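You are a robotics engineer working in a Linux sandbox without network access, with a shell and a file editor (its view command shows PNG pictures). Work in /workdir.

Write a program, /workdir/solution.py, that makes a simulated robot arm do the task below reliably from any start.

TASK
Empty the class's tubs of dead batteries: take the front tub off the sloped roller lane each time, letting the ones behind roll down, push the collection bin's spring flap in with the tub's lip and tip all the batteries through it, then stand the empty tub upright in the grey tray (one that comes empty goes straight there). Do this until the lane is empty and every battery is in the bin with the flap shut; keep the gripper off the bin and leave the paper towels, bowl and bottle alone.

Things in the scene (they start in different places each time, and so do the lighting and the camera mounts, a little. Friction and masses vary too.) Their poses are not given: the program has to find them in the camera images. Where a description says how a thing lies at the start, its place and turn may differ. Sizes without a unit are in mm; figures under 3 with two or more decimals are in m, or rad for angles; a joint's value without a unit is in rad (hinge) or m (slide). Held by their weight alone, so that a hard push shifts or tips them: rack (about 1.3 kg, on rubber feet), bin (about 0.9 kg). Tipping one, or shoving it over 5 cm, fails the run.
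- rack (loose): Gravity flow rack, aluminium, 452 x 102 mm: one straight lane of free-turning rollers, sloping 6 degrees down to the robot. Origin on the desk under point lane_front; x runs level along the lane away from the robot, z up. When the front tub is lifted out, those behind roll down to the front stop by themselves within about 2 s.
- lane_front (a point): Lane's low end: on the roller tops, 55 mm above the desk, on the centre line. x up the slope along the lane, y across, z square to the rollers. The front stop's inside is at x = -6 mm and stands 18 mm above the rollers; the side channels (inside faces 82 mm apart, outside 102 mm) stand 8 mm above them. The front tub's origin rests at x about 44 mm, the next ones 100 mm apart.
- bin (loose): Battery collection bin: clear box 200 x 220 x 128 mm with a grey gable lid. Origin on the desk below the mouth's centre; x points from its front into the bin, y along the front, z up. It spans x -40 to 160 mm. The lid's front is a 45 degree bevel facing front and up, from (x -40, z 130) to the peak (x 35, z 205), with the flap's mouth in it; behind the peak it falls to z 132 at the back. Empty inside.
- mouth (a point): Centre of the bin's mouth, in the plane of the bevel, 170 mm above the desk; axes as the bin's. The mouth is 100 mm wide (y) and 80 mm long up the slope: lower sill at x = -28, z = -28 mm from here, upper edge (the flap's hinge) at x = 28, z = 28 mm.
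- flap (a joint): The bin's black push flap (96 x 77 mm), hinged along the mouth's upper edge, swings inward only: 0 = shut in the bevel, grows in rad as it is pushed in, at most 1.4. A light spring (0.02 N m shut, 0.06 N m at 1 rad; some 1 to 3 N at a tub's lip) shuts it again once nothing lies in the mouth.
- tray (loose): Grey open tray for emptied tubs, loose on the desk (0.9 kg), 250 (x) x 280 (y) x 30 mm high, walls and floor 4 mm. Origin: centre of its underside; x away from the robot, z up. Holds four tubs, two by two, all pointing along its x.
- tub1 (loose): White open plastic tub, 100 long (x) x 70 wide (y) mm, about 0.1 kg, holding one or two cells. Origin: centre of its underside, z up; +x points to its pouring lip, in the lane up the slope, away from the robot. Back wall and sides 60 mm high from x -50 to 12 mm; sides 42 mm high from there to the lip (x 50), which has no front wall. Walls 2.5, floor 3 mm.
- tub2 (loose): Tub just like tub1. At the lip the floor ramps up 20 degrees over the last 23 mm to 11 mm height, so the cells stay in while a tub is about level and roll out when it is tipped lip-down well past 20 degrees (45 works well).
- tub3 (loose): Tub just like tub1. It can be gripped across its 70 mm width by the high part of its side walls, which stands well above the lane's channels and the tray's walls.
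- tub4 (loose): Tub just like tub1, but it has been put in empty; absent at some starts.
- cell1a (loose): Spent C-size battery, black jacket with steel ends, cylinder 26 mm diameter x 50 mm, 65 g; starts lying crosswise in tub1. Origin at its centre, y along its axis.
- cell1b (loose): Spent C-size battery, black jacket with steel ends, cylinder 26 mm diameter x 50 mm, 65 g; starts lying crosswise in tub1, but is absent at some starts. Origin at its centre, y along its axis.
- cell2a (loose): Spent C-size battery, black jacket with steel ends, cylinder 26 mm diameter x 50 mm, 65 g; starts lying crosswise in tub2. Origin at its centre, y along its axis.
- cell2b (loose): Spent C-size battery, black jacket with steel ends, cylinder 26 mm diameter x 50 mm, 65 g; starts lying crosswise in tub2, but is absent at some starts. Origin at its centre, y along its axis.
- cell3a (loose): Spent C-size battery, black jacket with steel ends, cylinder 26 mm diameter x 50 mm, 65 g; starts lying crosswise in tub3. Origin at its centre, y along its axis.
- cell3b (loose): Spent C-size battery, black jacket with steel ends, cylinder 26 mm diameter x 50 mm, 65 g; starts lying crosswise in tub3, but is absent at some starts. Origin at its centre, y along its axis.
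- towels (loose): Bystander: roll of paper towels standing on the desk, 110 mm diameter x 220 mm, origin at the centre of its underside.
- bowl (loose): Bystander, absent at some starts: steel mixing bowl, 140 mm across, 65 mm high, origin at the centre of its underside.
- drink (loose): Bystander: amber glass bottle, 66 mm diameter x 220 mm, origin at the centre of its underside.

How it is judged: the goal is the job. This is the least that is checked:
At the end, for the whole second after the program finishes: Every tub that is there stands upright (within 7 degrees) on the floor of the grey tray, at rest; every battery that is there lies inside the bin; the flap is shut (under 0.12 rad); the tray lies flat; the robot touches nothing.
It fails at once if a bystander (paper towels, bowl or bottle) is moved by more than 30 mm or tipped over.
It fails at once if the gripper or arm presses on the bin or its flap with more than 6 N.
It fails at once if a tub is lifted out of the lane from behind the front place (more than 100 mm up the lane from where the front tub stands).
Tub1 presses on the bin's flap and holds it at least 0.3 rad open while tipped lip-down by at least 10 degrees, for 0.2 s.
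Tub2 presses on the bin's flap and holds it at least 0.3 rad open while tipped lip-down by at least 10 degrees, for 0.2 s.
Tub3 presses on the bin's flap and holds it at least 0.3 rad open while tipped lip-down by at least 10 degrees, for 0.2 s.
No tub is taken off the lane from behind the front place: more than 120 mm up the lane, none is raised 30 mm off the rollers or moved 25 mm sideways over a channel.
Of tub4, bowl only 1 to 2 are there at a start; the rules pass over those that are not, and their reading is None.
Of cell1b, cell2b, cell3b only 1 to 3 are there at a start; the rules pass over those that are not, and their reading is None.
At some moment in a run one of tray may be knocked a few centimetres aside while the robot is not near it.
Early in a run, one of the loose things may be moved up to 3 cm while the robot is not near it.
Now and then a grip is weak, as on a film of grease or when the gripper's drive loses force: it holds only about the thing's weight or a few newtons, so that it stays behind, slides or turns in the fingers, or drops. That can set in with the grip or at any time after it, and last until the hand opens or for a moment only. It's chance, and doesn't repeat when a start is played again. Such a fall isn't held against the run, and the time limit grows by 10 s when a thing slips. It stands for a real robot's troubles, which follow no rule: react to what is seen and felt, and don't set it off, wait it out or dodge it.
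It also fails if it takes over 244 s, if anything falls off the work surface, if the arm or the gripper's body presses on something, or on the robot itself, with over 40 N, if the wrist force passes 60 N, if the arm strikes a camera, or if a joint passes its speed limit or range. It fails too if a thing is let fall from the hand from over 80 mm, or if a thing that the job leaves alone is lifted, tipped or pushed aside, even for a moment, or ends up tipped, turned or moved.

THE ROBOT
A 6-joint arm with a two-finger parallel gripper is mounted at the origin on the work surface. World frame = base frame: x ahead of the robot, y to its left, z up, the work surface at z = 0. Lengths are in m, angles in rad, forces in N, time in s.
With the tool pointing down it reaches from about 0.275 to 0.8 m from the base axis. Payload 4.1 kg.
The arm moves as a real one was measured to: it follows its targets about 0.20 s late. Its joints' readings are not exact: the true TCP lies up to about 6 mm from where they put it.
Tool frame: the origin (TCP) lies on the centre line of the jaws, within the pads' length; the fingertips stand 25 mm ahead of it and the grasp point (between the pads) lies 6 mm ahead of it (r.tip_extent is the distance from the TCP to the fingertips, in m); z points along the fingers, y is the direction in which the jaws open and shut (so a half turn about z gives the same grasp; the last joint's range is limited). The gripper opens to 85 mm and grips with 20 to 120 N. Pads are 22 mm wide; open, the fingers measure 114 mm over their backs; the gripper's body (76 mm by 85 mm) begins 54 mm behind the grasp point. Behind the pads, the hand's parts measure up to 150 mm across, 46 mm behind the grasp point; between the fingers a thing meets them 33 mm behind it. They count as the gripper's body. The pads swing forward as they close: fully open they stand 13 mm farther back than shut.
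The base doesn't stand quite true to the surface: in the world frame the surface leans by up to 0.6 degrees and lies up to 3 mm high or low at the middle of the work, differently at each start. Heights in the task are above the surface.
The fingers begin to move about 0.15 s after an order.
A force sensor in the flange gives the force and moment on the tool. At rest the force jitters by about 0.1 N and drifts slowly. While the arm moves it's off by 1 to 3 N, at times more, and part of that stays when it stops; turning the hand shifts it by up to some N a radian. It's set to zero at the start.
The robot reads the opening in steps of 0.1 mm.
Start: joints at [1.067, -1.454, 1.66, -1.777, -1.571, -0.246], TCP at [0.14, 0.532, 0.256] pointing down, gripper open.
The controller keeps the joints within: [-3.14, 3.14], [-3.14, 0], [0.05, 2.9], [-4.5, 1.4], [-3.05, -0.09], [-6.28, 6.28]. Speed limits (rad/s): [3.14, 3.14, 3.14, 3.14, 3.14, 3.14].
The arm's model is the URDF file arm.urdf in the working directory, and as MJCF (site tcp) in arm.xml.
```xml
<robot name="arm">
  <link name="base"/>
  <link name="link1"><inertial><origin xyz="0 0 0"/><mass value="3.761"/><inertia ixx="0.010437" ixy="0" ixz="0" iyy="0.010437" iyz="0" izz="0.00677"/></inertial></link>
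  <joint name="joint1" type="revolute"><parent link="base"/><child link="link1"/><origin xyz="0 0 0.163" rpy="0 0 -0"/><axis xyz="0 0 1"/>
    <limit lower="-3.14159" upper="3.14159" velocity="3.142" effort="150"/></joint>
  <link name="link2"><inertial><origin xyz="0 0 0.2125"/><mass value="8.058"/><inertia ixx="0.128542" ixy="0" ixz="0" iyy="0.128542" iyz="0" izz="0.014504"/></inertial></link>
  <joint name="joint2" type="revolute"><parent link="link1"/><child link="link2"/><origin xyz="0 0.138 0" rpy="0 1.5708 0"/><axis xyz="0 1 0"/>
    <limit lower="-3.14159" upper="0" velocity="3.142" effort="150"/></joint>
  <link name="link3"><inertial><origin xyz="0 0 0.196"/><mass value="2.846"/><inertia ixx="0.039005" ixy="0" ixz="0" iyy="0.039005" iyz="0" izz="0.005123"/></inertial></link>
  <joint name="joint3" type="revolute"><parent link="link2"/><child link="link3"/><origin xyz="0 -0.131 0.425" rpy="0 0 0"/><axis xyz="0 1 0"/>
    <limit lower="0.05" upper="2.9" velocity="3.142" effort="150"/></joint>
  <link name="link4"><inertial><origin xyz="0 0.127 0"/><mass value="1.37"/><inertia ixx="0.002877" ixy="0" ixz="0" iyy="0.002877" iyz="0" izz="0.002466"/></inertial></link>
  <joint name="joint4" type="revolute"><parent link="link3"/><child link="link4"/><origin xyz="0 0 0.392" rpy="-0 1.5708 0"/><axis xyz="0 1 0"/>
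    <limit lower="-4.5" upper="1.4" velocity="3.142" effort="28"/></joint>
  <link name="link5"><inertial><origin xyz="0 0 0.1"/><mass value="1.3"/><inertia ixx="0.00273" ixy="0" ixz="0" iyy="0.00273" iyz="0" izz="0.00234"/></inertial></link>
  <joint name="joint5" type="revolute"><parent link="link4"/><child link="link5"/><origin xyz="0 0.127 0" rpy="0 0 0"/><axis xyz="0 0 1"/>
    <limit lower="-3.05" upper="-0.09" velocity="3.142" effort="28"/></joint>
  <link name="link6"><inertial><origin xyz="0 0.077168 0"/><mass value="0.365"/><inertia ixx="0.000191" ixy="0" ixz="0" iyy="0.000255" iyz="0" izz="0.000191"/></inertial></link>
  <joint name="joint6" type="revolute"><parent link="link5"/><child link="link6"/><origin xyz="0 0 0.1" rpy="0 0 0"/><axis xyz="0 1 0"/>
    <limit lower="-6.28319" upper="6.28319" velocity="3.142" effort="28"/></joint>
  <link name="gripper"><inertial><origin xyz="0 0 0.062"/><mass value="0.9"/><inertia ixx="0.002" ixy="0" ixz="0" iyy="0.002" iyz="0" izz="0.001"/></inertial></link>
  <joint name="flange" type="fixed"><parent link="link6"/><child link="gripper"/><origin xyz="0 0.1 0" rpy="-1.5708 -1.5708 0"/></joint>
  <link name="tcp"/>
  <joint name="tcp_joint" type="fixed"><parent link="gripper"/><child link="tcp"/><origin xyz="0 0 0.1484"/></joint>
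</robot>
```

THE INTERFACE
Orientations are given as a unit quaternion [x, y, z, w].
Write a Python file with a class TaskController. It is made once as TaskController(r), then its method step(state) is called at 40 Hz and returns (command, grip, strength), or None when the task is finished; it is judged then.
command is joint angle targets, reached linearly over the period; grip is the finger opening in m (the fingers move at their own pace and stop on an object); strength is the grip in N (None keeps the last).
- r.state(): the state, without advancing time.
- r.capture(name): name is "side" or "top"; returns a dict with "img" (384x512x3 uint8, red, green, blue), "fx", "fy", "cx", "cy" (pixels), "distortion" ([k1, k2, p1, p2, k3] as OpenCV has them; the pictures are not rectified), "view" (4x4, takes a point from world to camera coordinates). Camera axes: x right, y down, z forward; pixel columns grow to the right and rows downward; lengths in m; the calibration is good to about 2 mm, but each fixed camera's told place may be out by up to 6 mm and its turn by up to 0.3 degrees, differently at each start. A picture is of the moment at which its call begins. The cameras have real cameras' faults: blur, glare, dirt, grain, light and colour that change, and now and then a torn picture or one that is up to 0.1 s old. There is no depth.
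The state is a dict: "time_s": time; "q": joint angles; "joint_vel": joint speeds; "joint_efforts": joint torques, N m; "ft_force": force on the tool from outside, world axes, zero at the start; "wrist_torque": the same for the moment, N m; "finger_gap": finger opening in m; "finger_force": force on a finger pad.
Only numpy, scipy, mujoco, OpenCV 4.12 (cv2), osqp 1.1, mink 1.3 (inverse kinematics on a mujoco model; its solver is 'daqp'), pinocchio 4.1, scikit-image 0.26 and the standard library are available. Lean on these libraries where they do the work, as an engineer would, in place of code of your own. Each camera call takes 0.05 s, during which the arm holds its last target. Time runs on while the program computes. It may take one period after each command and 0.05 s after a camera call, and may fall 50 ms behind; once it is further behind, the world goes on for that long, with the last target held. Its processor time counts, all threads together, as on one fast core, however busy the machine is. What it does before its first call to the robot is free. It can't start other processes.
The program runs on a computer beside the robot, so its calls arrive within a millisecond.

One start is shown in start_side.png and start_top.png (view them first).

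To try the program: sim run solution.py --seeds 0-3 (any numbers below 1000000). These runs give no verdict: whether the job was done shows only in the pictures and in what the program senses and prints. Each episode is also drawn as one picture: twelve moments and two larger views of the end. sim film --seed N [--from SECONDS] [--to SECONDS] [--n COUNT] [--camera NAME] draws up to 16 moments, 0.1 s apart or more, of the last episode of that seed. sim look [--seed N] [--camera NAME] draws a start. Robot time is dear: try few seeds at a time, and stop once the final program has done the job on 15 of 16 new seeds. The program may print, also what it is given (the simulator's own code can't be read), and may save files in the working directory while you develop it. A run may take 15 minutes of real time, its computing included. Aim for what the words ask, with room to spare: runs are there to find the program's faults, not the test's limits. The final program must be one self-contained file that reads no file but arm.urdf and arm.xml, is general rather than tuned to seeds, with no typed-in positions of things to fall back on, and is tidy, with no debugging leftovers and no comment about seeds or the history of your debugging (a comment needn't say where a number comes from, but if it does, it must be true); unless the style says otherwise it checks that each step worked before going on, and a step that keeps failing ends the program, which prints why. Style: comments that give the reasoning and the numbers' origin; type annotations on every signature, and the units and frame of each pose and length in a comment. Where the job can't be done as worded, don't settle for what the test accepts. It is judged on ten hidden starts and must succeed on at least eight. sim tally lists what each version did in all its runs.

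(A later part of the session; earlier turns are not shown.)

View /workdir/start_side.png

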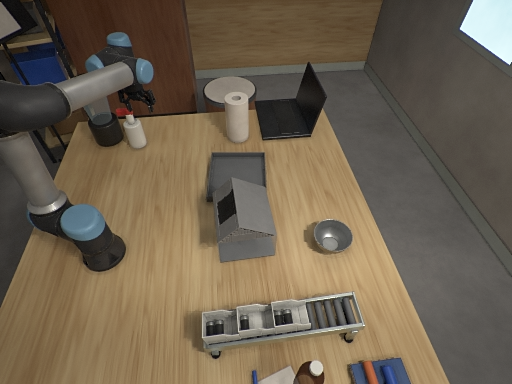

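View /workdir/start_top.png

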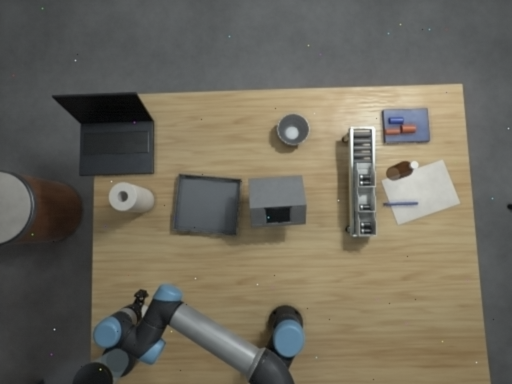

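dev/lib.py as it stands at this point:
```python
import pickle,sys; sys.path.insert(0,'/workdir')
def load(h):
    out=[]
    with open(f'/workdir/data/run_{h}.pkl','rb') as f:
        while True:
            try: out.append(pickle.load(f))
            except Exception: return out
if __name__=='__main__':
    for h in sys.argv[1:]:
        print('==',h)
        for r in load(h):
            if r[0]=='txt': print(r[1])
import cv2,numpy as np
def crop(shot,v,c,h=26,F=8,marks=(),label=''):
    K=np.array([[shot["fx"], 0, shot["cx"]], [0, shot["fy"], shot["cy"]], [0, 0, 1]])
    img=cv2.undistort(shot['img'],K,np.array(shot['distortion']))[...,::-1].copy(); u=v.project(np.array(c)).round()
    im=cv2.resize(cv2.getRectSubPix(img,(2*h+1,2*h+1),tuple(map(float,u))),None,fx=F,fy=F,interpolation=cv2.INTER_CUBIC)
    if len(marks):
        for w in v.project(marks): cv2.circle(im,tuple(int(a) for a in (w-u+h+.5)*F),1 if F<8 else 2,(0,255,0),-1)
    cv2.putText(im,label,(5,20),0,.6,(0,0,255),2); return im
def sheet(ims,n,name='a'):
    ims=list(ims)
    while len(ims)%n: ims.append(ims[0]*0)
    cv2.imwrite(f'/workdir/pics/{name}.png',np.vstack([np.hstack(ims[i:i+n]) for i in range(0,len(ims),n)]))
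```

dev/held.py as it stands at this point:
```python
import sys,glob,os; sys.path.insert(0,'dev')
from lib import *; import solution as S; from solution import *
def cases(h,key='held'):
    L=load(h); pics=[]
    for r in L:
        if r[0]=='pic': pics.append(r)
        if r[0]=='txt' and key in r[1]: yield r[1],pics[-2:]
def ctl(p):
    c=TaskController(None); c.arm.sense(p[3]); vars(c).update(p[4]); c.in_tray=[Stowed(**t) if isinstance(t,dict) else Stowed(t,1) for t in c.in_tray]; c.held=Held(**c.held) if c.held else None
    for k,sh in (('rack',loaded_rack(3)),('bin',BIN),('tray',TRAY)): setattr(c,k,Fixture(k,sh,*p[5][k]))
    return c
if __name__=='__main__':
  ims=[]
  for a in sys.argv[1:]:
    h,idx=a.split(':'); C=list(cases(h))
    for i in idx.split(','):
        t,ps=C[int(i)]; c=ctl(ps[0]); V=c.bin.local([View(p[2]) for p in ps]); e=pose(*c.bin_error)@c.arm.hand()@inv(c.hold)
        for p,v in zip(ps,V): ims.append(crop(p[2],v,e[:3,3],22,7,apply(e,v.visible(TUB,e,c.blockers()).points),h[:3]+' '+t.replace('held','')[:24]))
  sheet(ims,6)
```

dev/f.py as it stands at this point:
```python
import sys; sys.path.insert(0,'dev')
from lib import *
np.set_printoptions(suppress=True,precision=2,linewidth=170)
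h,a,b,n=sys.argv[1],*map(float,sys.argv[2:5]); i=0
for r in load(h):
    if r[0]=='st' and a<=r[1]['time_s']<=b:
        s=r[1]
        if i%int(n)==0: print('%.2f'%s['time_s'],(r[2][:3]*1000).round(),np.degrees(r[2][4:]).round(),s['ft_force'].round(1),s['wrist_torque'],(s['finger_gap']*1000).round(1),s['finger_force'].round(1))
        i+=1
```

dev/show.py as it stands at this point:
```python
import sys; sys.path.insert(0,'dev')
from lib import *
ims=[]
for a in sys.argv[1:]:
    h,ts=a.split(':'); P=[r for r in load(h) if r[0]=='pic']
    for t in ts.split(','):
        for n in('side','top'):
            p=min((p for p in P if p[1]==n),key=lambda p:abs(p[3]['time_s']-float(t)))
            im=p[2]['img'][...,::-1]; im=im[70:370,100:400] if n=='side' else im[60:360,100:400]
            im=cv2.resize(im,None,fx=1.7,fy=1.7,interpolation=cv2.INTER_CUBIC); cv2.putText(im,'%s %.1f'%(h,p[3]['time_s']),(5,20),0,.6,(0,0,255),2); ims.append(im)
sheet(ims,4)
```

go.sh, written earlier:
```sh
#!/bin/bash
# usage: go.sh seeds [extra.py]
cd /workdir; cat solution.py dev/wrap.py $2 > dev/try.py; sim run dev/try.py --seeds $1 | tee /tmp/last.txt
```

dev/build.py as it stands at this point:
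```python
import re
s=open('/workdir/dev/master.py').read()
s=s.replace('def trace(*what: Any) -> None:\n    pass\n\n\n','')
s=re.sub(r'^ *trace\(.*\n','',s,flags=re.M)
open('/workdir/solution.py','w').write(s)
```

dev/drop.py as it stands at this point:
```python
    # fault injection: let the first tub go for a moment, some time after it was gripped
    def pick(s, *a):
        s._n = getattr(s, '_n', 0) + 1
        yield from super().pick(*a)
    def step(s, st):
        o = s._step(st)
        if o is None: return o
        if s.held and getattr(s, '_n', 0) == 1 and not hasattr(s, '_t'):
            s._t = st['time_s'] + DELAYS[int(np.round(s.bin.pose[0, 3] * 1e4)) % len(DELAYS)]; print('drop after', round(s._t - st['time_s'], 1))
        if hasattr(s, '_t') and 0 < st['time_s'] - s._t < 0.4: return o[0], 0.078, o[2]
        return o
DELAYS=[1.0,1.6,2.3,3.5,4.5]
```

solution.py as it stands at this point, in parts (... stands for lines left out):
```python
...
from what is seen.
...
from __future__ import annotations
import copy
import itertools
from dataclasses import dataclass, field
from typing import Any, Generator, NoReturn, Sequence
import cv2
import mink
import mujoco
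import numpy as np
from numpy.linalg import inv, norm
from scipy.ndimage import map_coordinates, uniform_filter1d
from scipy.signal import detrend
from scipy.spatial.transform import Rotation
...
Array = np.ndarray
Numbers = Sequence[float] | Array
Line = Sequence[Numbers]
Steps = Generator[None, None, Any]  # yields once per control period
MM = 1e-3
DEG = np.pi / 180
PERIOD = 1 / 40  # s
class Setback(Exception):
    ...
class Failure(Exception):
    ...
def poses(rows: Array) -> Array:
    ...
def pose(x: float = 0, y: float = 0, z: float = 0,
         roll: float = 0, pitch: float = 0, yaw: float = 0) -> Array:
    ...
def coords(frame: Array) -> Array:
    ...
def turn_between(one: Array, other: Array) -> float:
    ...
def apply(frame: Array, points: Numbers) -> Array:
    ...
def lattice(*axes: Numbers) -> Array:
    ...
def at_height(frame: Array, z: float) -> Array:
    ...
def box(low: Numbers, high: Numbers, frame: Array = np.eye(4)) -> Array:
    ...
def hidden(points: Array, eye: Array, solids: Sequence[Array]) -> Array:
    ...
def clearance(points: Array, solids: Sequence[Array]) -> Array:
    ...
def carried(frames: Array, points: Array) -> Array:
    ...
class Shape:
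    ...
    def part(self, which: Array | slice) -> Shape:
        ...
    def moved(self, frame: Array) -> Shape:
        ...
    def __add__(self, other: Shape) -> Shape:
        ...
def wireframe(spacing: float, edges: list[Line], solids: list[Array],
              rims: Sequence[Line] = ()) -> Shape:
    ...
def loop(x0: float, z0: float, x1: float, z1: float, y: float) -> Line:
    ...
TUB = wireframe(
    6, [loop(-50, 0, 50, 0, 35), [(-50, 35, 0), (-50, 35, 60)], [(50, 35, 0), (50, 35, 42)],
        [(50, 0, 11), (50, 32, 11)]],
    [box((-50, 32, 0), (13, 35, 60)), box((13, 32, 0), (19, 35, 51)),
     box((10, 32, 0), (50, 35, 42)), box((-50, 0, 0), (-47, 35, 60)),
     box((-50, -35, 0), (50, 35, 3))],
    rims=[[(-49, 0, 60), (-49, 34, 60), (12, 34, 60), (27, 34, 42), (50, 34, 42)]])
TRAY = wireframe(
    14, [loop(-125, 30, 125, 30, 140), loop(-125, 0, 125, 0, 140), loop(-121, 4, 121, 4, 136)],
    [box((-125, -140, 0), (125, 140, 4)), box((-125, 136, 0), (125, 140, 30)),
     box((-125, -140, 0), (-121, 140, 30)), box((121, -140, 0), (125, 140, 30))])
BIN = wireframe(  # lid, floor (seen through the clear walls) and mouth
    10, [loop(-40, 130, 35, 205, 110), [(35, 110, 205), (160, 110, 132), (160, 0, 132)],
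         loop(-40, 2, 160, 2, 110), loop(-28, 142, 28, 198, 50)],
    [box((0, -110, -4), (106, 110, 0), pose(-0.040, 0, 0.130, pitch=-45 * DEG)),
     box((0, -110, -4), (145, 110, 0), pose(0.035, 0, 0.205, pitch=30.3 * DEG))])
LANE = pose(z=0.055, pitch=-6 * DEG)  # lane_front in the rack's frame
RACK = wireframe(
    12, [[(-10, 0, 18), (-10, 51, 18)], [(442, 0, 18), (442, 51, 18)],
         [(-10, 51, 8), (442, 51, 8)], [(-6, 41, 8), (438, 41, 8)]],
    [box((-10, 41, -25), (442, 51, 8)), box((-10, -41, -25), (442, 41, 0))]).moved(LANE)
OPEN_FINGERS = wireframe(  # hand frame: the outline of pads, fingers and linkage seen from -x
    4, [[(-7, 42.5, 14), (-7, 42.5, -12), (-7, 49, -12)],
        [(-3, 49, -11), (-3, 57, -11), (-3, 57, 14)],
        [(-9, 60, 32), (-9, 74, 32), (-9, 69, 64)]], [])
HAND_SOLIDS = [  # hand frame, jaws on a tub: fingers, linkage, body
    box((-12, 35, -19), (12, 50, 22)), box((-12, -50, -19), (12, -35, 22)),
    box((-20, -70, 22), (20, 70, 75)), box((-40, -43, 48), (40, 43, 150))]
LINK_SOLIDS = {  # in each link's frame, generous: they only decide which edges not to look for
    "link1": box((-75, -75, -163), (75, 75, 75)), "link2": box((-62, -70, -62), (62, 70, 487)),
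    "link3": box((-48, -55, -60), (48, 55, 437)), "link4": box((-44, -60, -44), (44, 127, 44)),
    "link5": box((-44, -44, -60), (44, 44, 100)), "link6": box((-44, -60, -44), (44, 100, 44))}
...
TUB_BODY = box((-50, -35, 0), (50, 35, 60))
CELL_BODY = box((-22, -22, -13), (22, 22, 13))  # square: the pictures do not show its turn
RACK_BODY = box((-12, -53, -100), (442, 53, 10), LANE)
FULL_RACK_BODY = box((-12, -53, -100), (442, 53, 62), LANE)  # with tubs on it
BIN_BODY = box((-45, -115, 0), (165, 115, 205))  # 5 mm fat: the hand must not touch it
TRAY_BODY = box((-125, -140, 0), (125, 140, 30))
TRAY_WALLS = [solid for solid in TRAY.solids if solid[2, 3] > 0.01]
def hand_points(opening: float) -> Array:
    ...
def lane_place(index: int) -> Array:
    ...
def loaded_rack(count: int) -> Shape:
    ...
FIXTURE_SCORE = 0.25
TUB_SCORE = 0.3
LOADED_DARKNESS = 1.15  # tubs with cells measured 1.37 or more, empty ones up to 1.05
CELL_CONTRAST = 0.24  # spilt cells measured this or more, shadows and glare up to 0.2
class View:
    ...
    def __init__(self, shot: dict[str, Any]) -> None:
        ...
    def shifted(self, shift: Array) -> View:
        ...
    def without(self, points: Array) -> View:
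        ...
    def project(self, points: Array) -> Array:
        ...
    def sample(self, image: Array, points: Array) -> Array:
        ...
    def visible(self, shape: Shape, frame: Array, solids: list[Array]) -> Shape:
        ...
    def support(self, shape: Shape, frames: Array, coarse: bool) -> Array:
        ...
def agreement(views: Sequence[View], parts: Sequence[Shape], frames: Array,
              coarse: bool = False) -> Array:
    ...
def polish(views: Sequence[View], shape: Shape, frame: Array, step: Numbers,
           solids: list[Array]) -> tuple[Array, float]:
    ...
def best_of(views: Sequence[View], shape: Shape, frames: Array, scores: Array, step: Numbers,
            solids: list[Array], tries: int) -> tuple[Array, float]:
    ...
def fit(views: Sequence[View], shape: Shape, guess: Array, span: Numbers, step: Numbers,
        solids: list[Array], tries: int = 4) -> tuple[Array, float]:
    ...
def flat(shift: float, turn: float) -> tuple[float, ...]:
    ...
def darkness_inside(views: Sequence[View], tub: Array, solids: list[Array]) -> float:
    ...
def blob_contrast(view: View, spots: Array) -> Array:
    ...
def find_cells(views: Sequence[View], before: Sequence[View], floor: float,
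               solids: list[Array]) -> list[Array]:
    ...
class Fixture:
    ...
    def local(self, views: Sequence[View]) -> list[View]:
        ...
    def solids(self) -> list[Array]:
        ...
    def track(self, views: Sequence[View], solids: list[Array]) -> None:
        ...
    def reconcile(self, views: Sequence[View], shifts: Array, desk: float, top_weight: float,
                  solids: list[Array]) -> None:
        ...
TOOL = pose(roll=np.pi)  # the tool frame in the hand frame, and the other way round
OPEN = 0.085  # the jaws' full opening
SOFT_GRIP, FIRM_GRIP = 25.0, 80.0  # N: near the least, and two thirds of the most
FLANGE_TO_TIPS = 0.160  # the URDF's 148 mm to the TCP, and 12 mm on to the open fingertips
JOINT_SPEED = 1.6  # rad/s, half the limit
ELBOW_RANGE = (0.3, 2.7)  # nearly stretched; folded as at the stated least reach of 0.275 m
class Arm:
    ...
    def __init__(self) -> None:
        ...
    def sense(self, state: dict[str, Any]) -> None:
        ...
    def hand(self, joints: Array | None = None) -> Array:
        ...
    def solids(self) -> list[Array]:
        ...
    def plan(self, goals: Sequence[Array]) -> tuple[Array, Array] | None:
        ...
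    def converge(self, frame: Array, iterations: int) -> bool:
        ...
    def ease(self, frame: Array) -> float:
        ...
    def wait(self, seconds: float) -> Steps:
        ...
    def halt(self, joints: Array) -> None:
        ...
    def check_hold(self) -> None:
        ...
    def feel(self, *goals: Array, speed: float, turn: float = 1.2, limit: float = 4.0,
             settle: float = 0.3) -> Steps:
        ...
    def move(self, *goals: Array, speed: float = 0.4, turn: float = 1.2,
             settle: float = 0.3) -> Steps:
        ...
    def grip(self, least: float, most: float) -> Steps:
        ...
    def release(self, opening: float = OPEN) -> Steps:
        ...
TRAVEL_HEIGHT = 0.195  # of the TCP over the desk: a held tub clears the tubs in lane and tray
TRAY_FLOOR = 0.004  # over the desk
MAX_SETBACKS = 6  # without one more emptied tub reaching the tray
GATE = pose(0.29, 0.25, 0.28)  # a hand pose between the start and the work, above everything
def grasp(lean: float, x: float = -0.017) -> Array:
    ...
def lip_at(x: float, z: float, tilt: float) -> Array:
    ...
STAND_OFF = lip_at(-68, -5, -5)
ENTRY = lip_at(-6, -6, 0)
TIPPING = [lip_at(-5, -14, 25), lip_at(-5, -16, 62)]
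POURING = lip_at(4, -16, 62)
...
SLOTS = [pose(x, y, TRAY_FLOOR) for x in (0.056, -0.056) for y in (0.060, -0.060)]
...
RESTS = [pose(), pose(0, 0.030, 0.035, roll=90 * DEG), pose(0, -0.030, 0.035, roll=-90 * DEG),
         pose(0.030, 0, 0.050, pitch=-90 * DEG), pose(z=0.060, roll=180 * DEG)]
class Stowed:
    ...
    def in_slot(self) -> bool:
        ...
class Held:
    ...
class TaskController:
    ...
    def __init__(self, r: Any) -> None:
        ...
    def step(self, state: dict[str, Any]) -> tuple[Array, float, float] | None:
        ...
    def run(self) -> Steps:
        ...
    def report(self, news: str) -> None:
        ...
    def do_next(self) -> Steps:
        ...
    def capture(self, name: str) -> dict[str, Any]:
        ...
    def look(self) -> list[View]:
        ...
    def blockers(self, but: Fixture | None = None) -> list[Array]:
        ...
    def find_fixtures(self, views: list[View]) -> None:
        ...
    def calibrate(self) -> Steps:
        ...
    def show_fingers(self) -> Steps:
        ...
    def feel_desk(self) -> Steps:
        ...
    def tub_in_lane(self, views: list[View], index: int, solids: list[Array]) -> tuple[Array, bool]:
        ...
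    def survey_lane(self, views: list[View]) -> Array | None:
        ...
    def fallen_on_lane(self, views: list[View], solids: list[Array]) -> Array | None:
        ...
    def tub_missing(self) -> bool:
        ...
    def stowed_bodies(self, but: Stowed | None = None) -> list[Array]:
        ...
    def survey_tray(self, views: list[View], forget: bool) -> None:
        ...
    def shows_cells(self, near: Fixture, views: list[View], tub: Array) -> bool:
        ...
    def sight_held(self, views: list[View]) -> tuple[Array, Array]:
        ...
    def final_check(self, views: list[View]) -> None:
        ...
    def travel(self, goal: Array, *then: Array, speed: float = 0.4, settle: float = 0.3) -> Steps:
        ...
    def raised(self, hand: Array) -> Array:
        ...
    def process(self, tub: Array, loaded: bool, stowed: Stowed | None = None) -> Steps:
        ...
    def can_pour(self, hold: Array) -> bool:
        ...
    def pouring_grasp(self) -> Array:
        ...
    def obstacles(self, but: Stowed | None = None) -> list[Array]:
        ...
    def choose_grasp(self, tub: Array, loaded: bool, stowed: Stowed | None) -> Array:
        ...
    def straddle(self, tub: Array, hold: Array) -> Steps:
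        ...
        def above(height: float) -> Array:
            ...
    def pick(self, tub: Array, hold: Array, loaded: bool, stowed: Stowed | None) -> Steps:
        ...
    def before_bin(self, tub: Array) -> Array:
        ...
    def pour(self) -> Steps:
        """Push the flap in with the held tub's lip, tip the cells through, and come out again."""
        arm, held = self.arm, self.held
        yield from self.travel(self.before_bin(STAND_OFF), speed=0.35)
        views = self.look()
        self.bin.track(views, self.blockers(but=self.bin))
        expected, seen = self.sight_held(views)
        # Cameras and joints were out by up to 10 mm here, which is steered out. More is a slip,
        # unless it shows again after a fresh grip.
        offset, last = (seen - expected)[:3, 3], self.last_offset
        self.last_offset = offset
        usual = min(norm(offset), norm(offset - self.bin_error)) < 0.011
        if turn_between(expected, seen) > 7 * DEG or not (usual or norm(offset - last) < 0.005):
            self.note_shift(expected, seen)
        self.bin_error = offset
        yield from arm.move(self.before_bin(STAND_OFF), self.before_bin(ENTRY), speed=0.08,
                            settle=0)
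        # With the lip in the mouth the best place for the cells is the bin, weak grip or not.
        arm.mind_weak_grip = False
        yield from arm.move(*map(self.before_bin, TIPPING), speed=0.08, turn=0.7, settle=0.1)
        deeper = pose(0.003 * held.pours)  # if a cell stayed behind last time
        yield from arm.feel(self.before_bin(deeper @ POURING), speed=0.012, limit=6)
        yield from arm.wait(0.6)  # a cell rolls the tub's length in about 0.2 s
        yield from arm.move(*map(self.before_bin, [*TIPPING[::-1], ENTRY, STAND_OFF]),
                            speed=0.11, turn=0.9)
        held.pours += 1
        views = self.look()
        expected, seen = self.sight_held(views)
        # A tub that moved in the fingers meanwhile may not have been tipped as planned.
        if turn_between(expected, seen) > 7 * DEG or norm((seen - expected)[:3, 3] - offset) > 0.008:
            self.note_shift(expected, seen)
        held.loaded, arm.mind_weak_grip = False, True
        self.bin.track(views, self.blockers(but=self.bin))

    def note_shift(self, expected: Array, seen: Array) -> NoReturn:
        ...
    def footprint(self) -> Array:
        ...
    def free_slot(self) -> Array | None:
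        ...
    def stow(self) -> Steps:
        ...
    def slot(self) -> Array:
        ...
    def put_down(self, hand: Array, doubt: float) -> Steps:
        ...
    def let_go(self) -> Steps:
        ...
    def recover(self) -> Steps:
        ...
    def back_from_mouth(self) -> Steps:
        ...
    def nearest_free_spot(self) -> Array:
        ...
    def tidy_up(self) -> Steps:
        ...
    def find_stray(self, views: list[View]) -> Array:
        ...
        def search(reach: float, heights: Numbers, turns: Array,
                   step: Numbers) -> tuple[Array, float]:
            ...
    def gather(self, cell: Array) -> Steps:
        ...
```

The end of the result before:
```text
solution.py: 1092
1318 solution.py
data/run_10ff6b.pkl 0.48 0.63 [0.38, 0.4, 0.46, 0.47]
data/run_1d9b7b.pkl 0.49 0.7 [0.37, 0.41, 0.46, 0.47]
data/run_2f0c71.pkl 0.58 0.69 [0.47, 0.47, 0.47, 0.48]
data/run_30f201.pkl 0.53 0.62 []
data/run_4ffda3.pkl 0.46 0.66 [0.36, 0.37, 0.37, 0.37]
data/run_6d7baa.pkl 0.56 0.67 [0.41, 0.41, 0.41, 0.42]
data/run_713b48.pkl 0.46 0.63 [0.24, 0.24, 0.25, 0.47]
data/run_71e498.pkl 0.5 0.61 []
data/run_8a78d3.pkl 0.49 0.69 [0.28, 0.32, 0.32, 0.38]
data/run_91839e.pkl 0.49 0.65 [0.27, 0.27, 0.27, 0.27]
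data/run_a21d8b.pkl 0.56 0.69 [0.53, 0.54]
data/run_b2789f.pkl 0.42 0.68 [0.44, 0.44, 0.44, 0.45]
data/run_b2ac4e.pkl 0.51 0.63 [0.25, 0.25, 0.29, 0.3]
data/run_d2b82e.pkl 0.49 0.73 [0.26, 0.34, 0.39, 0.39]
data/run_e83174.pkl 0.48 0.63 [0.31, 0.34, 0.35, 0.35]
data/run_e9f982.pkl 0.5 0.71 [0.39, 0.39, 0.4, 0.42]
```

```bash
cd /workdir && for h in 713b48 8a78d3 91839e b2ac4e d2b82e e83174 4ffda3; do echo == $h; python dev/lib.py $h | grep -E "in tray|hover|DATA" | awk '{t=$1; if($2=="in"){a[t]=a[t]" "$NF} else a[t]=a[t]" "$2; if(!(t in o)){o[t]=++n; k[n]=t}} END{for(i=1;i<=n;i++) printf "%s:%s | ",k[i],a[k[i]]; print ""}'; done
```

```text
== 713b48
26.5: hover | 34.8: 0.49 DATA | 39.2: 0.48 | 59.6: 0.47 0.24 DATA | 64.1: 0.49 0.24 | 88.8: 0.48 0.25 DATA | 
== 8a78d3
37.2: 0.44 | 55.0: 0.32 | 63.1: 0.46 0.47 | 81.0: 0.32 0.48 | 89.1: 0.49 0.47 0.41 | 97.8: 0.47 0.38 0.28 | 105.7: 0.49 0.47 0.42 0.47 | 
== 91839e
25.5: hover | 34.0: 0.44 DATA | 38.4: 0.42 | 46.0: 0.43 | 54.8: 0.42 | 68.9: 0.35 hover | 75.6: 0.45 0.36 DATA | 79.9: 0.42 0.33 | 98.6: 0.44 0.27 0.27 DATA | 102.8: 0.42 0.27 0.27 | 128.1: 0.44 0.29 0.29 DATA | 
== b2ac4e
25.1: hover | 32.0: 0.25 DATA | 36.0: 0.25 | 57.9: 0.32 0.44 DATA | 62.1: 0.30 0.40 | 84.8: 0.29 0.43 DATA | 
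== d2b82e
75.9: hover | 83.9: 0.40 | 102.2: 0.43 | 120.2: 0.42 | 141.4: 0.26 hover | 149.2: 0.41 0.42 | 167.4: 0.42 0.42 | 187.2: 0.39 0.42 hover | 195.2: 0.40 0.42 0.40 | 203.1: 0.40 0.42 0.34 hover | 210.5: 0.39 0.41 0.43 0.46 | 
== e83174
47.1: 0.38 | 56.0: 0.37 | 59.4: 0.31 | 71.0: 0.37 | 74.3: 0.36 | 86.0: 0.34 | 89.4: 0.35 | 101.0: 0.39 | 104.4: 0.39 | 116.0: 0.37 | 119.4: 0.37 | 129.9: 0.35 | 133.2: 0.35 | 144.7: 0.38 | 148.0: 0.36 | 
== 4ffda3
25.8: hover | 32.8: 0.37 DATA | 37.3: 0.36 | 59.2: 0.37 0.43 DATA | 63.7: 0.37 0.44 |
```

```bash
cd /workdir && export OMP_NUM_THREADS=1 OPENBLAS_NUM_THREADS=1; cat > dev/t21.py <<'E'
import sys,time; sys.path.insert(0,'dev')
from held import *
ims=[]
for a in sys.argv[1:]:
  h,t0=a.split(':')
  for t,ps in cases(h,'in tray'):
    if not t.startswith(t0): continue
    c=ctl(ps[0]); V=c.tray.local([View(p[2]) for p in ps]); sol=c.blockers()
    for p,v in zip(ps,V): ims.append(crop(p[2],v,c.tray.pose[:3,3],48,3,np.concatenate([apply(c.tray.pose@s.place,v.visible(TUB,c.tray.pose@s.place,sol).points[::3]) for s in c.in_tray]),a))
    break
sheet(ims,4)
E
python dev/t21.py b2ac4e:36 713b48:64 e83174:59 91839e:102
```

View /workdir/pics/a.png

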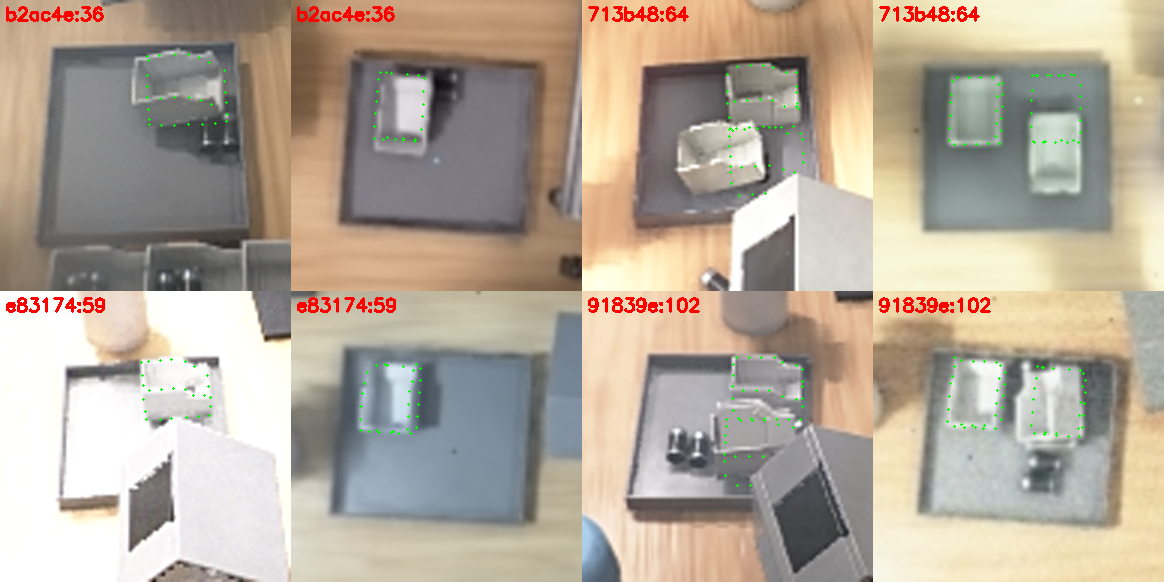

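```bash
cd /workdir && python - <<'E'
p='dev/master.py'; s=open(p).read()
a='''        if turn_between(expected, seen) > 7 * DEG or norm((seen - expected)[:3, 3] - offset) > 0.008:
'''
b='''        moved = norm((seen - expected)[:3, 3] - offset)
        if turn_between(expected, seen) > 7 * DEG or moved > 0.008:
'''
assert a in s; open(p,'w').write(s.replace(a,b))
E
python dev/build.py; cat > dev/inj.py <<'E'
    def mode(s):
        x,y=s.bin.pose[:2,3]*1000
        return 4.5 if (abs(x-471)<8 and y>300) else 1.0 if (abs(x-425)<8 and y>300) else 'spill' if abs(s.rack.pose[0,3]*1000-RX14)<8 else 4.5
    def pick(s, *a):
        s._n = getattr(s, '_n', 0) + 1
        yield from super().pick(*a)
    def pour(s):
        if s._n==1 and s.mode()=='spill':
            arm=s.arm; h=s.held.hold; at=s.bin.pose@pose(-.15,.0,.016,yaw=1.)
            lip=lambda p: at@pose(pitch=p*DEG)@pose(-.05,0,0)@h
            yield from s.travel(s.raised(lip(0)),pose(z=.025)@lip(0)); yield from arm.move(pose(z=.025)@lip(12),lip(24),turn=.35); yield from arm.wait(.8); yield from arm.move(pose(z=.06)@lip(0),s.raised(lip(0)))
            s.held.loaded=False; yield from s.stow(); s.untidy=True; raise Setback('staged spill')
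        yield from super().pour()
    def do_next(s):
        if not s.untidy and len([t for t in s.in_tray if not t.loaded])>=(1 if s.mode()!=1.0 else 2) and not any(t.loaded for t in s.in_tray): print('test over'); return False
        return (yield from super().do_next())
    def step(s, st):
        o = s._step(st)
        if o is None: return o
        if s.held and getattr(s, '_n', 0) == 1 and not hasattr(s, '_t') and s.mode()!='spill':
            s._t = st['time_s'] + s.mode(); print('drop after', s.mode())
        if hasattr(s, '_t') and 0 < st['time_s'] - s._t < 0.4: return o[0], 0.078, o[2]
        return o
E
for h in 10ff6b 71e498; do python dev/lib.py $h | sed -n 7,9p; done
```

```text
10.5 rack [397.0 -219.5 -0.8 89.9] [0.9 0.2 -0.1 -0.3 8.8]
10.5 bin [489.3 47.3 -0.8 114.8] [0.7 0.8 -0.1 -0.1 8.3]
10.5 tray [473.3 398.6 -0.8 -105.3] [0.8 -3.7 -0.1 -0.2 12.7]
11.6 rack [428.7 -223.9 -5.9 -108.6] [0.7 4.5 2.7 2.1 9.1]
11.6 bin [560.4 30.7 -5.9 4.7] [0.5 5.8 2.7 2.3 7.8]
11.6 tray [557.8 339.3 -5.9 74.8] [1.6 2.4 2.7 1.2 11.2]
```

```bash
cd /workdir && echo "RX14=397" >> dev/inj.py && time dev/go.sh 12-15 dev/inj.py; export OMP_NUM_THREADS=1; for h in $(grep -oP '^\s+id \K\w+' /tmp/last.txt); do python dev/lib.py $h | grep -E "==|pick|landed|fallen|held|stray|cell|gather|floor|darkness"; done
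```

```text
seed 12: ran (55.68 s, 3.92 s of it while the program computed)
  peaks (forces smoothed over 0.04 s; joint_speed as a share of its limit): {'wrist_N': 25.2, 'joint_speed': 0.5}
  printed:
    id 232046
    drop after 4.5
    22 s: the grip went weak; trying again.
    22 s: the load slipped out of the fingers; trying again.
    54 s: 1 of 4 tubs in the tray.
    test over
    Done: the lane is empty, the tubs stand empty in the tray, the flap is shut.
seed 13: ran (103.23 s, 5.53 s of it while the program computed)
  peaks (forces smoothed over 0.04 s; joint_speed as a share of its limit): {'wrist_N': 20.96, 'joint_speed': 0.5}
  printed:
    id 0e6352
    drop after 1.0
    19 s: the grip went weak; trying again.
    19 s: the load slipped out of the fingers; trying again.
    35 s: a move is out of the arm's reach; trying again.
    74 s: 1 of 4 tubs in the tray.
    102 s: 2 of 4 tubs in the tray.
    test over
    Done: the lane is empty, the tubs stand empty in the tray, the flap is shut.
seed 14: ran (130.33 s, 6.81 s of it while the program computed)
  peaks (forces smoothed over 0.04 s; joint_speed as a share of its limit): {'wrist_N': 29.04, 'joint_speed': 0.51}
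  printed:
    id 6787e7
    33 s: staged spill; trying again.
    33 s: 1 of 4 tubs in the tray.
    46 s: the hand ran into something; trying again.
    59 s: the hand ran into something; trying again.
    72 s: the hand ran into something; trying again.
    86 s: the hand ran into something; trying again.
    92 s: the hand cannot get at a spilt cell; trying again.
    97 s: the hand cannot get at a spilt cell; trying again.
    129 s: 2 of 4 tubs in the tray.
    test over
    Done: the lane is empty, the tubs stand empty in the tray, the flap is shut.
seed 15: ran (64.48 s, 10.08 s of it while the program computed)
  peaks (forces smoothed over 0.04 s; joint_speed as a share of its limit): {'wrist_N': 22.22, 'joint_speed': 0.51}
  printed:
    /workdir/dev/try.py:1371: UserWarning: Gimbal lock detected. Setting third angle to zero since it is not possible to uniquely determine all angles.
      yield from super().pick(*a)
    id 3d1811
    drop after 4.5
    24 s: the load slipped out of the fingers; trying again.
    32 s: a move is out of the arm's reach; trying again.
    39 s: a move is out of the arm's reach; trying again.
    45 s: a move is out of the arm's reach; trying again.
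    51 s: a move is out of the arm's reach; trying again.
    57 s: a move is out of the arm's reach; trying again.
    Stopped: too many setbacks in a row, the last: a move is out of the arm's reach.
seed 12 drawn, picture: /workdir/pics/film_49_12.png
seed 13 drawn, picture: /workdir/pics/film_49_13.png
seed 14 drawn, picture: /workdir/pics/film_49_14.png
seed 15 drawn, picture: /workdir/pics/film_49_15.png
4 run
== 232046
12.1 pick [347.0 -313.5 59.6 0.5 -104.7 -72.8] [-17.0 44.9 -174.5]
21.4 held [-7.6 0.5 -6.9] 1.15 0.52 0.54
25.8 fallen 3.62 0.41 0.41
25.8 stray [367.2 366.2 -0.0] [99.7 -7.3] 1.00 [52.3 45.4 47.7 22.6 45.8]
28.9 pick [367.2 366.2 -0.0 -73.3] [-17.0 44.9 -174.5]
32.3 landed 24.82 [59.5 60.2 50.1]
39.1 held [-0.5 0.1 -10.1] 1.43 0.54 0.55
46.9 held [-0.4 0.0 -9.8] 1.43 0.50 0.51
53.0 floor 2.84
== 0e6352
12.2 pick [385.6 -335.7 59.8 -2.0 -104.7 -41.1] [-17.0 44.9 -174.5]
23.6 fallen 41.90 0.47 0.33
28.0 fallen 42.13 0.47 0.32
28.0 pick [387.4 -336.9 96.1 24.5 -839.4 -98.6] [-17.0 44.9 -174.5]
40.0 floor 3.22
44.8 fallen 4.50 0.48 0.47
44.8 stray [243.3 -338.9 0.3] [99.6 -8.6] 1.00 [56.3 38.2 38.6 23.2 49.0]
48.0 pick [243.3 -338.9 0.3 -86.3] [-17.0 44.9 -174.5]
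58.7 held [-4.7 0.5 -2.8] 0.29 0.57 0.58
66.5 held [-5.8 0.6 -4.1] 0.57 0.58 0.59
73.1 floor 0.68
76.6 darkness 0.54
76.6 pick [384.8 -337.2 59.8 -0.9 -104.7 -48.6] [-17.0 44.9 -174.5]
85.9 held [-6.0 0.7 -4.3] 1.72 0.59 0.60
93.7 held [-5.0 0.6 -3.8] 0.57 0.60 0.60
100.6 floor 0.96
== 6787e7
11.6 pick [441.5 -216.3 58.9 1.4 -104.7 79.3] [-17.0 44.9 -174.5]
31.3 floor -1.11
36.5 cell [418.0 201.0 12.2] 0.34 0.37
38.8 gather [408.3 203.6 29.2 0.0 -436.3 -261.8] 8.00
49.3 fallen 5.58 0.49 0.49
49.3 cell [418.0 195.0 12.2] 0.38 0.38
52.7 gather [410.9 202.1 29.2 -0.0 -436.3 -785.4] 8.00
63.3 fallen 4.91 0.46 0.45
63.3 cell [418.0 183.0 12.2] 0.37 0.37
63.3 cell [595.0 312.0 12.2] 0.26 0.26
65.5 gather [418.0 183.0 29.2 -1047.2] 8.00
76.3 fallen 5.18 0.45 0.43
76.3 cell [418.0 174.0 12.2] 0.34 0.34
78.7 gather [418.0 174.0 29.2 -1309.0] 8.00
89.9 fallen 2.56 0.47 0.47
89.9 cell [412.0 -180.0 12.2] 0.34 0.34
89.9 cell [409.0 171.0 12.2] 0.31 0.31
95.1 fallen 2.41 0.48 0.46
95.1 cell [412.0 171.0 12.2] 0.35 0.35
95.1 cell [409.0 -180.0 12.2] 0.26 0.26
100.3 fallen 2.58 0.48 0.46
100.3 cell [412.0 171.0 12.2] 0.35 0.35
100.3 cell [409.0 -180.0 12.2] 0.27 0.27
104.7 fallen 2.66 0.47 0.45
104.7 darkness 0.54
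104.7 pick [442.1 -230.2 58.9 -0.5 -104.7 117.4] [-36.0 46.8 -349.1]
112.9 held [-0.6 -0.1 -2.5] 1.15 0.64 0.65
120.6 held [-1.9 -0.2 -3.4] 0.29 0.60 0.60
127.7 floor 1.82
== 3d1811
13.2 pick [472.8 -229.6 53.8 -0.4 -104.7 -104.6] [-17.0 44.9 -174.5]
21.2 held [-2.2 -0.0 -5.2] 0.29 0.66 0.68
29.5 fallen 6.38 0.49 0.48
29.5 stray [494.6 9.2 44.1] [0.0 -0.0 100.0] 0.00 [33.4 31.5 34.9 47.1 34.7]
32.3 pick [494.6 9.2 44.1 -326.8 -1570.8] [-17.0 49.7 610.9]
35.4 fallen 5.93 0.49 0.48
35.4 stray [494.9 9.1 44.1] [0.0 -0.0 100.0] 0.00 [33.3 26.6 34.5 46.8 34.2]
38.7 pick [494.9 9.1 44.1 -320.3 -1570.8] [-17.0 49.7 610.9]
41.8 fallen 6.44 0.50 0.48
41.8 stray [494.9 9.1 44.1] [0.0 -0.0 100.0] 0.00 [33.5 31.8 34.4 46.9 34.4]
44.8 pick [494.9 9.1 44.1 -333.3 -1570.8] [-17.0 49.7 610.9]
47.9 fallen 6.09 0.49 0.47
47.9 stray [494.9 9.1 44.1] [0.0 -0.0 100.0] 0.00 [33.4 31.8 34.7 46.9 34.5]
51.0 pick [494.9 9.1 44.1 -333.3 -1570.8] [-17.0 49.7 610.9]
54.1 fallen 6.22 0.49 0.48
54.1 stray [494.6 9.2 44.1] [0.0 -0.0 100.0] 0.00 [33.3 31.3 34.7 46.7 34.2]
57.5 pick [494.6 9.2 44.1 -326.8 -1570.8] [-17.0 49.7 610.9]
60.6 fallen 5.80 0.49 0.48
60.6 stray [494.9 9.1 44.1] [0.0 -0.0 100.0] 0.00 [33.0 31.6 34.6 46.9 34.2]
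63.2 pick [494.9 9.1 44.1 -333.3 -1570.8] [-17.0 49.7 610.9]

real	7m34.913s
user	0m0.061s
sys	0m0.026s
```

```bash
cd /workdir && export OMP_NUM_THREADS=1; python dev/f.py 6787e7 40.5 46.6 6; python dev/show.py 6787e7:36.5,49.3,76.3,89.9; python dev/f.py 3d1811 31.5 33 8
```

View /workdir/pics/a.png

```text
40.50 [408. 204.  59.] [-25. -15.] [ 0.6  1.1 -0.2] [ 0.17  0.69 -0.01] 72.0 0.0
40.65 [408. 204.  58.] [-25. -15.] [ 0.6  0.7 -0. ] [ 0.17  0.68 -0.02] 72.0 0.0
40.80 [408. 204.  56.] [-25. -15.] [0.7 0.7 0.1] [ 0.17  0.68 -0.02] 72.0 0.0
40.95 [408. 204.  55.] [-25. -15.] [ 0.6  1.4 -0. ] [ 0.17  0.68 -0.02] 72.0 0.0
41.10 [408. 204.  53.] [-25. -15.] [ 0.2  1.  -0.1] [ 0.17  0.68 -0.01] 72.0 0.0
41.25 [408. 204.  52.] [-25. -15.] [ 0.4  0.5 -0.5] [ 0.17  0.68 -0.  ] 72.0 0.0
41.40 [408. 204.  50.] [-25. -15.] [-0.1  0.9 -0.7] [ 0.17  0.68 -0.  ] 72.0 0.0
41.55 [408. 204.  49.] [-25. -15.] [0.3 0.9 0. ] [ 0.16  0.67 -0.02] 72.0 0.0
41.70 [408. 204.  47.] [-25. -15.] [0.3 0.3 0.1] [ 0.18  0.67 -0.01] 72.0 0.0
41.85 [408. 204.  46.] [-25. -15.] [0.1 0.6 0.5] [ 0.18  0.67 -0.01] 72.0 0.0
42.00 [408. 204.  44.] [-25. -15.] [0.1 1.2 0.1] [ 0.16  0.67 -0.  ] 72.0 0.0
42.15 [408. 204.  43.] [-25. -15.] [-0.   0.9 -0.3] [ 0.17  0.67 -0.02] 72.0 0.0
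42.30 [408. 204.  41.] [-25. -15.] [0.8 0.8 0.2] [ 0.18  0.68 -0.02] 72.0 0.0
42.45 [408. 204.  40.] [-25. -15.] [ 0.5  1.1 -0.1] [ 0.16  0.69 -0.01] 72.0 0.0
42.60 [408. 204.  38.] [-25. -15.] [0.4 0.8 0. ] [ 0.18  0.68 -0.01] 72.0 0.0
42.75 [408. 204.  37.] [-25. -15.] [0.2 0.7 0.2] [0.17 0.68 0.  ] 72.0 0.0
42.90 [408. 204.  35.] [-25. -15.] [ 0.1  0.1 -0.3] [0.17 0.67 0.  ] 72.0 0.0
43.05 [408. 204.  34.] [-25. -15.] [-0.3  0.5 -0.4] [0.17 0.68 0.01] 72.0 0.0
43.20 [408. 204.  32.] [-25. -15.] [ 0.3  0.2 -0.1] [ 0.18  0.68 -0.01] 72.0 0.0
43.35 [408. 204.  31.] [-25. -15.] [0.2 0.5 0. ] [ 0.16  0.68 -0.01] 72.0 0.0
43.50 [408. 204.  30.] [-25. -15.] [0.3 0.6 0.2] [ 0.16  0.68 -0.01] 72.0 0.0
43.65 [408. 204.  29.] [-25. -15.] [ 0.2  0.5 -0.2] [0.17 0.67 0.  ] 72.0 0.0
43.80 [408. 204.  29.] [-25. -15.] [ 0.4  0.5 -0.2] [ 0.17  0.67 -0.02] 72.0 0.0
43.95 [408. 204.  29.] [-25. -15.] [ 0.4  0.5 -0.4] [ 0.16  0.68 -0.02] 72.0 0.0
44.10 [408. 204.  29.] [-25. -15.] [0.5 0.7 0. ] [ 0.17  0.67 -0.02] 72.0 0.0
44.25 [408. 204.  29.] [-25. -15.] [0.6 0.7 0.1] [ 0.17  0.68 -0.01] 55.4 0.0
44.40 [408. 204.  29.] [-25. -15.] [-0.1 -2.8  4.9] [-0.56 -0.06  0.07] 32.6 10.2
44.55 [408. 204.  29.] [-25. -15.] [-1.3  1.4  7.7] [0.18 0.16 0.47] 31.3 23.8
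44.70 [408. 204.  29.] [-25. -15.] [-1.   1.6  7.5] [0.18 0.14 0.46] 31.3 23.8
44.85 [408. 204.  29.] [-25. -15.] [-0.8  2.3 13.5] [-0.3  -0.35  0.26] 27.5 77.3
45.00 [408. 204.  29.] [-25. -15.] [ 1.1  2.6 12.5] [-0.41 -0.52 -0.18] 27.5 79.0
45.15 [408. 204.  31.] [-25. -15.] [ 1.7  2.3 11.9] [-0.39 -0.56 -0.17] 27.5 79.1
45.30 [409. 204.  30.] [-25. -15.] [ 1.9  1.  -7.3] [-0.45  1.43 -0.18] 27.3 79.1
45.45 [409. 204.  30.] [-25. -15.] [-0.2 -0.1 -8.4] [-0.56  2.03 -0.14] 27.3 79.4
45.60 [409. 204.  30.] [-25. -15.] [-2.8 -0.6  2.1] [-0.86  1.49 -0.09] 27.3 80.0
45.75 [409. 204.  30.] [-25. -15.] [-0.3  0.5  0.1] [0.16 0.71 0.  ] 33.4 0.0
45.90 [409. 204.  30.] [-25. -15.] [-0.   0.9  0.5] [ 0.17  0.68 -0.01] 55.4 0.0
46.05 [409. 204.  30.] [-25. -15.] [0.1 1.  0.1] [ 0.18  0.69 -0.02] 76.7 0.0
46.20 [409. 204.  34.] [-25. -15.] [0.1 0.8 0.3] [ 0.17  0.69 -0.01] 85.0 0.0
46.35 [409. 204.  47.] [-25. -15.] [-0.1  0.3 -1.5] [ 0.16  0.69 -0.01] 85.0 0.0
46.50 [409. 204.  66.] [-25. -15.] [-0.4  1.5 -1.2] [ 0.15  0.7  -0.01] 85.0 0.0
31.50 [216. 390. 268.] [ 0. 37.] [ 0.7 -0.5 -0.3] [ 0.03  0.01 -0.  ] 85.0 0.0
31.70 [243. 339. 273.] [ 0. 24.] [ 0.4 -0.9  0.8] [ 0.03  0.02 -0.02] 85.0 0.0
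31.90 [270. 288. 277.] [ 0. 10.] [ 1.  -2.   0.2] [ 0.03  0.02 -0.02] 85.0 0.0
32.10 [287. 256. 280.] [0. 2.] [ 1.  -1.3  1.3] [-0.04 -0.05 -0.03] 85.0 0.0
32.30 [290. 250. 280.] [ 0. -0.] [ 0.9 -1.7  0.3] [-0.06 -0.04 -0.03] 85.0 0.0
32.50 [290. 250. 280.] [ 0. -0.] [ 1.  -1.2  0.6] [ 0.    0.   -0.04] 85.0 0.0
32.70 [290. 250. 280.] [ 0. -0.] [ 0.4 -1.4  0.7] [ 0.03 -0.01 -0.03] 85.0 0.0
32.90 [290. 250. 281.] [ 0. -0.] [ 0.5 -0.8  0.5] [ 0.03  0.   -0.03] 85.0 0.0
```

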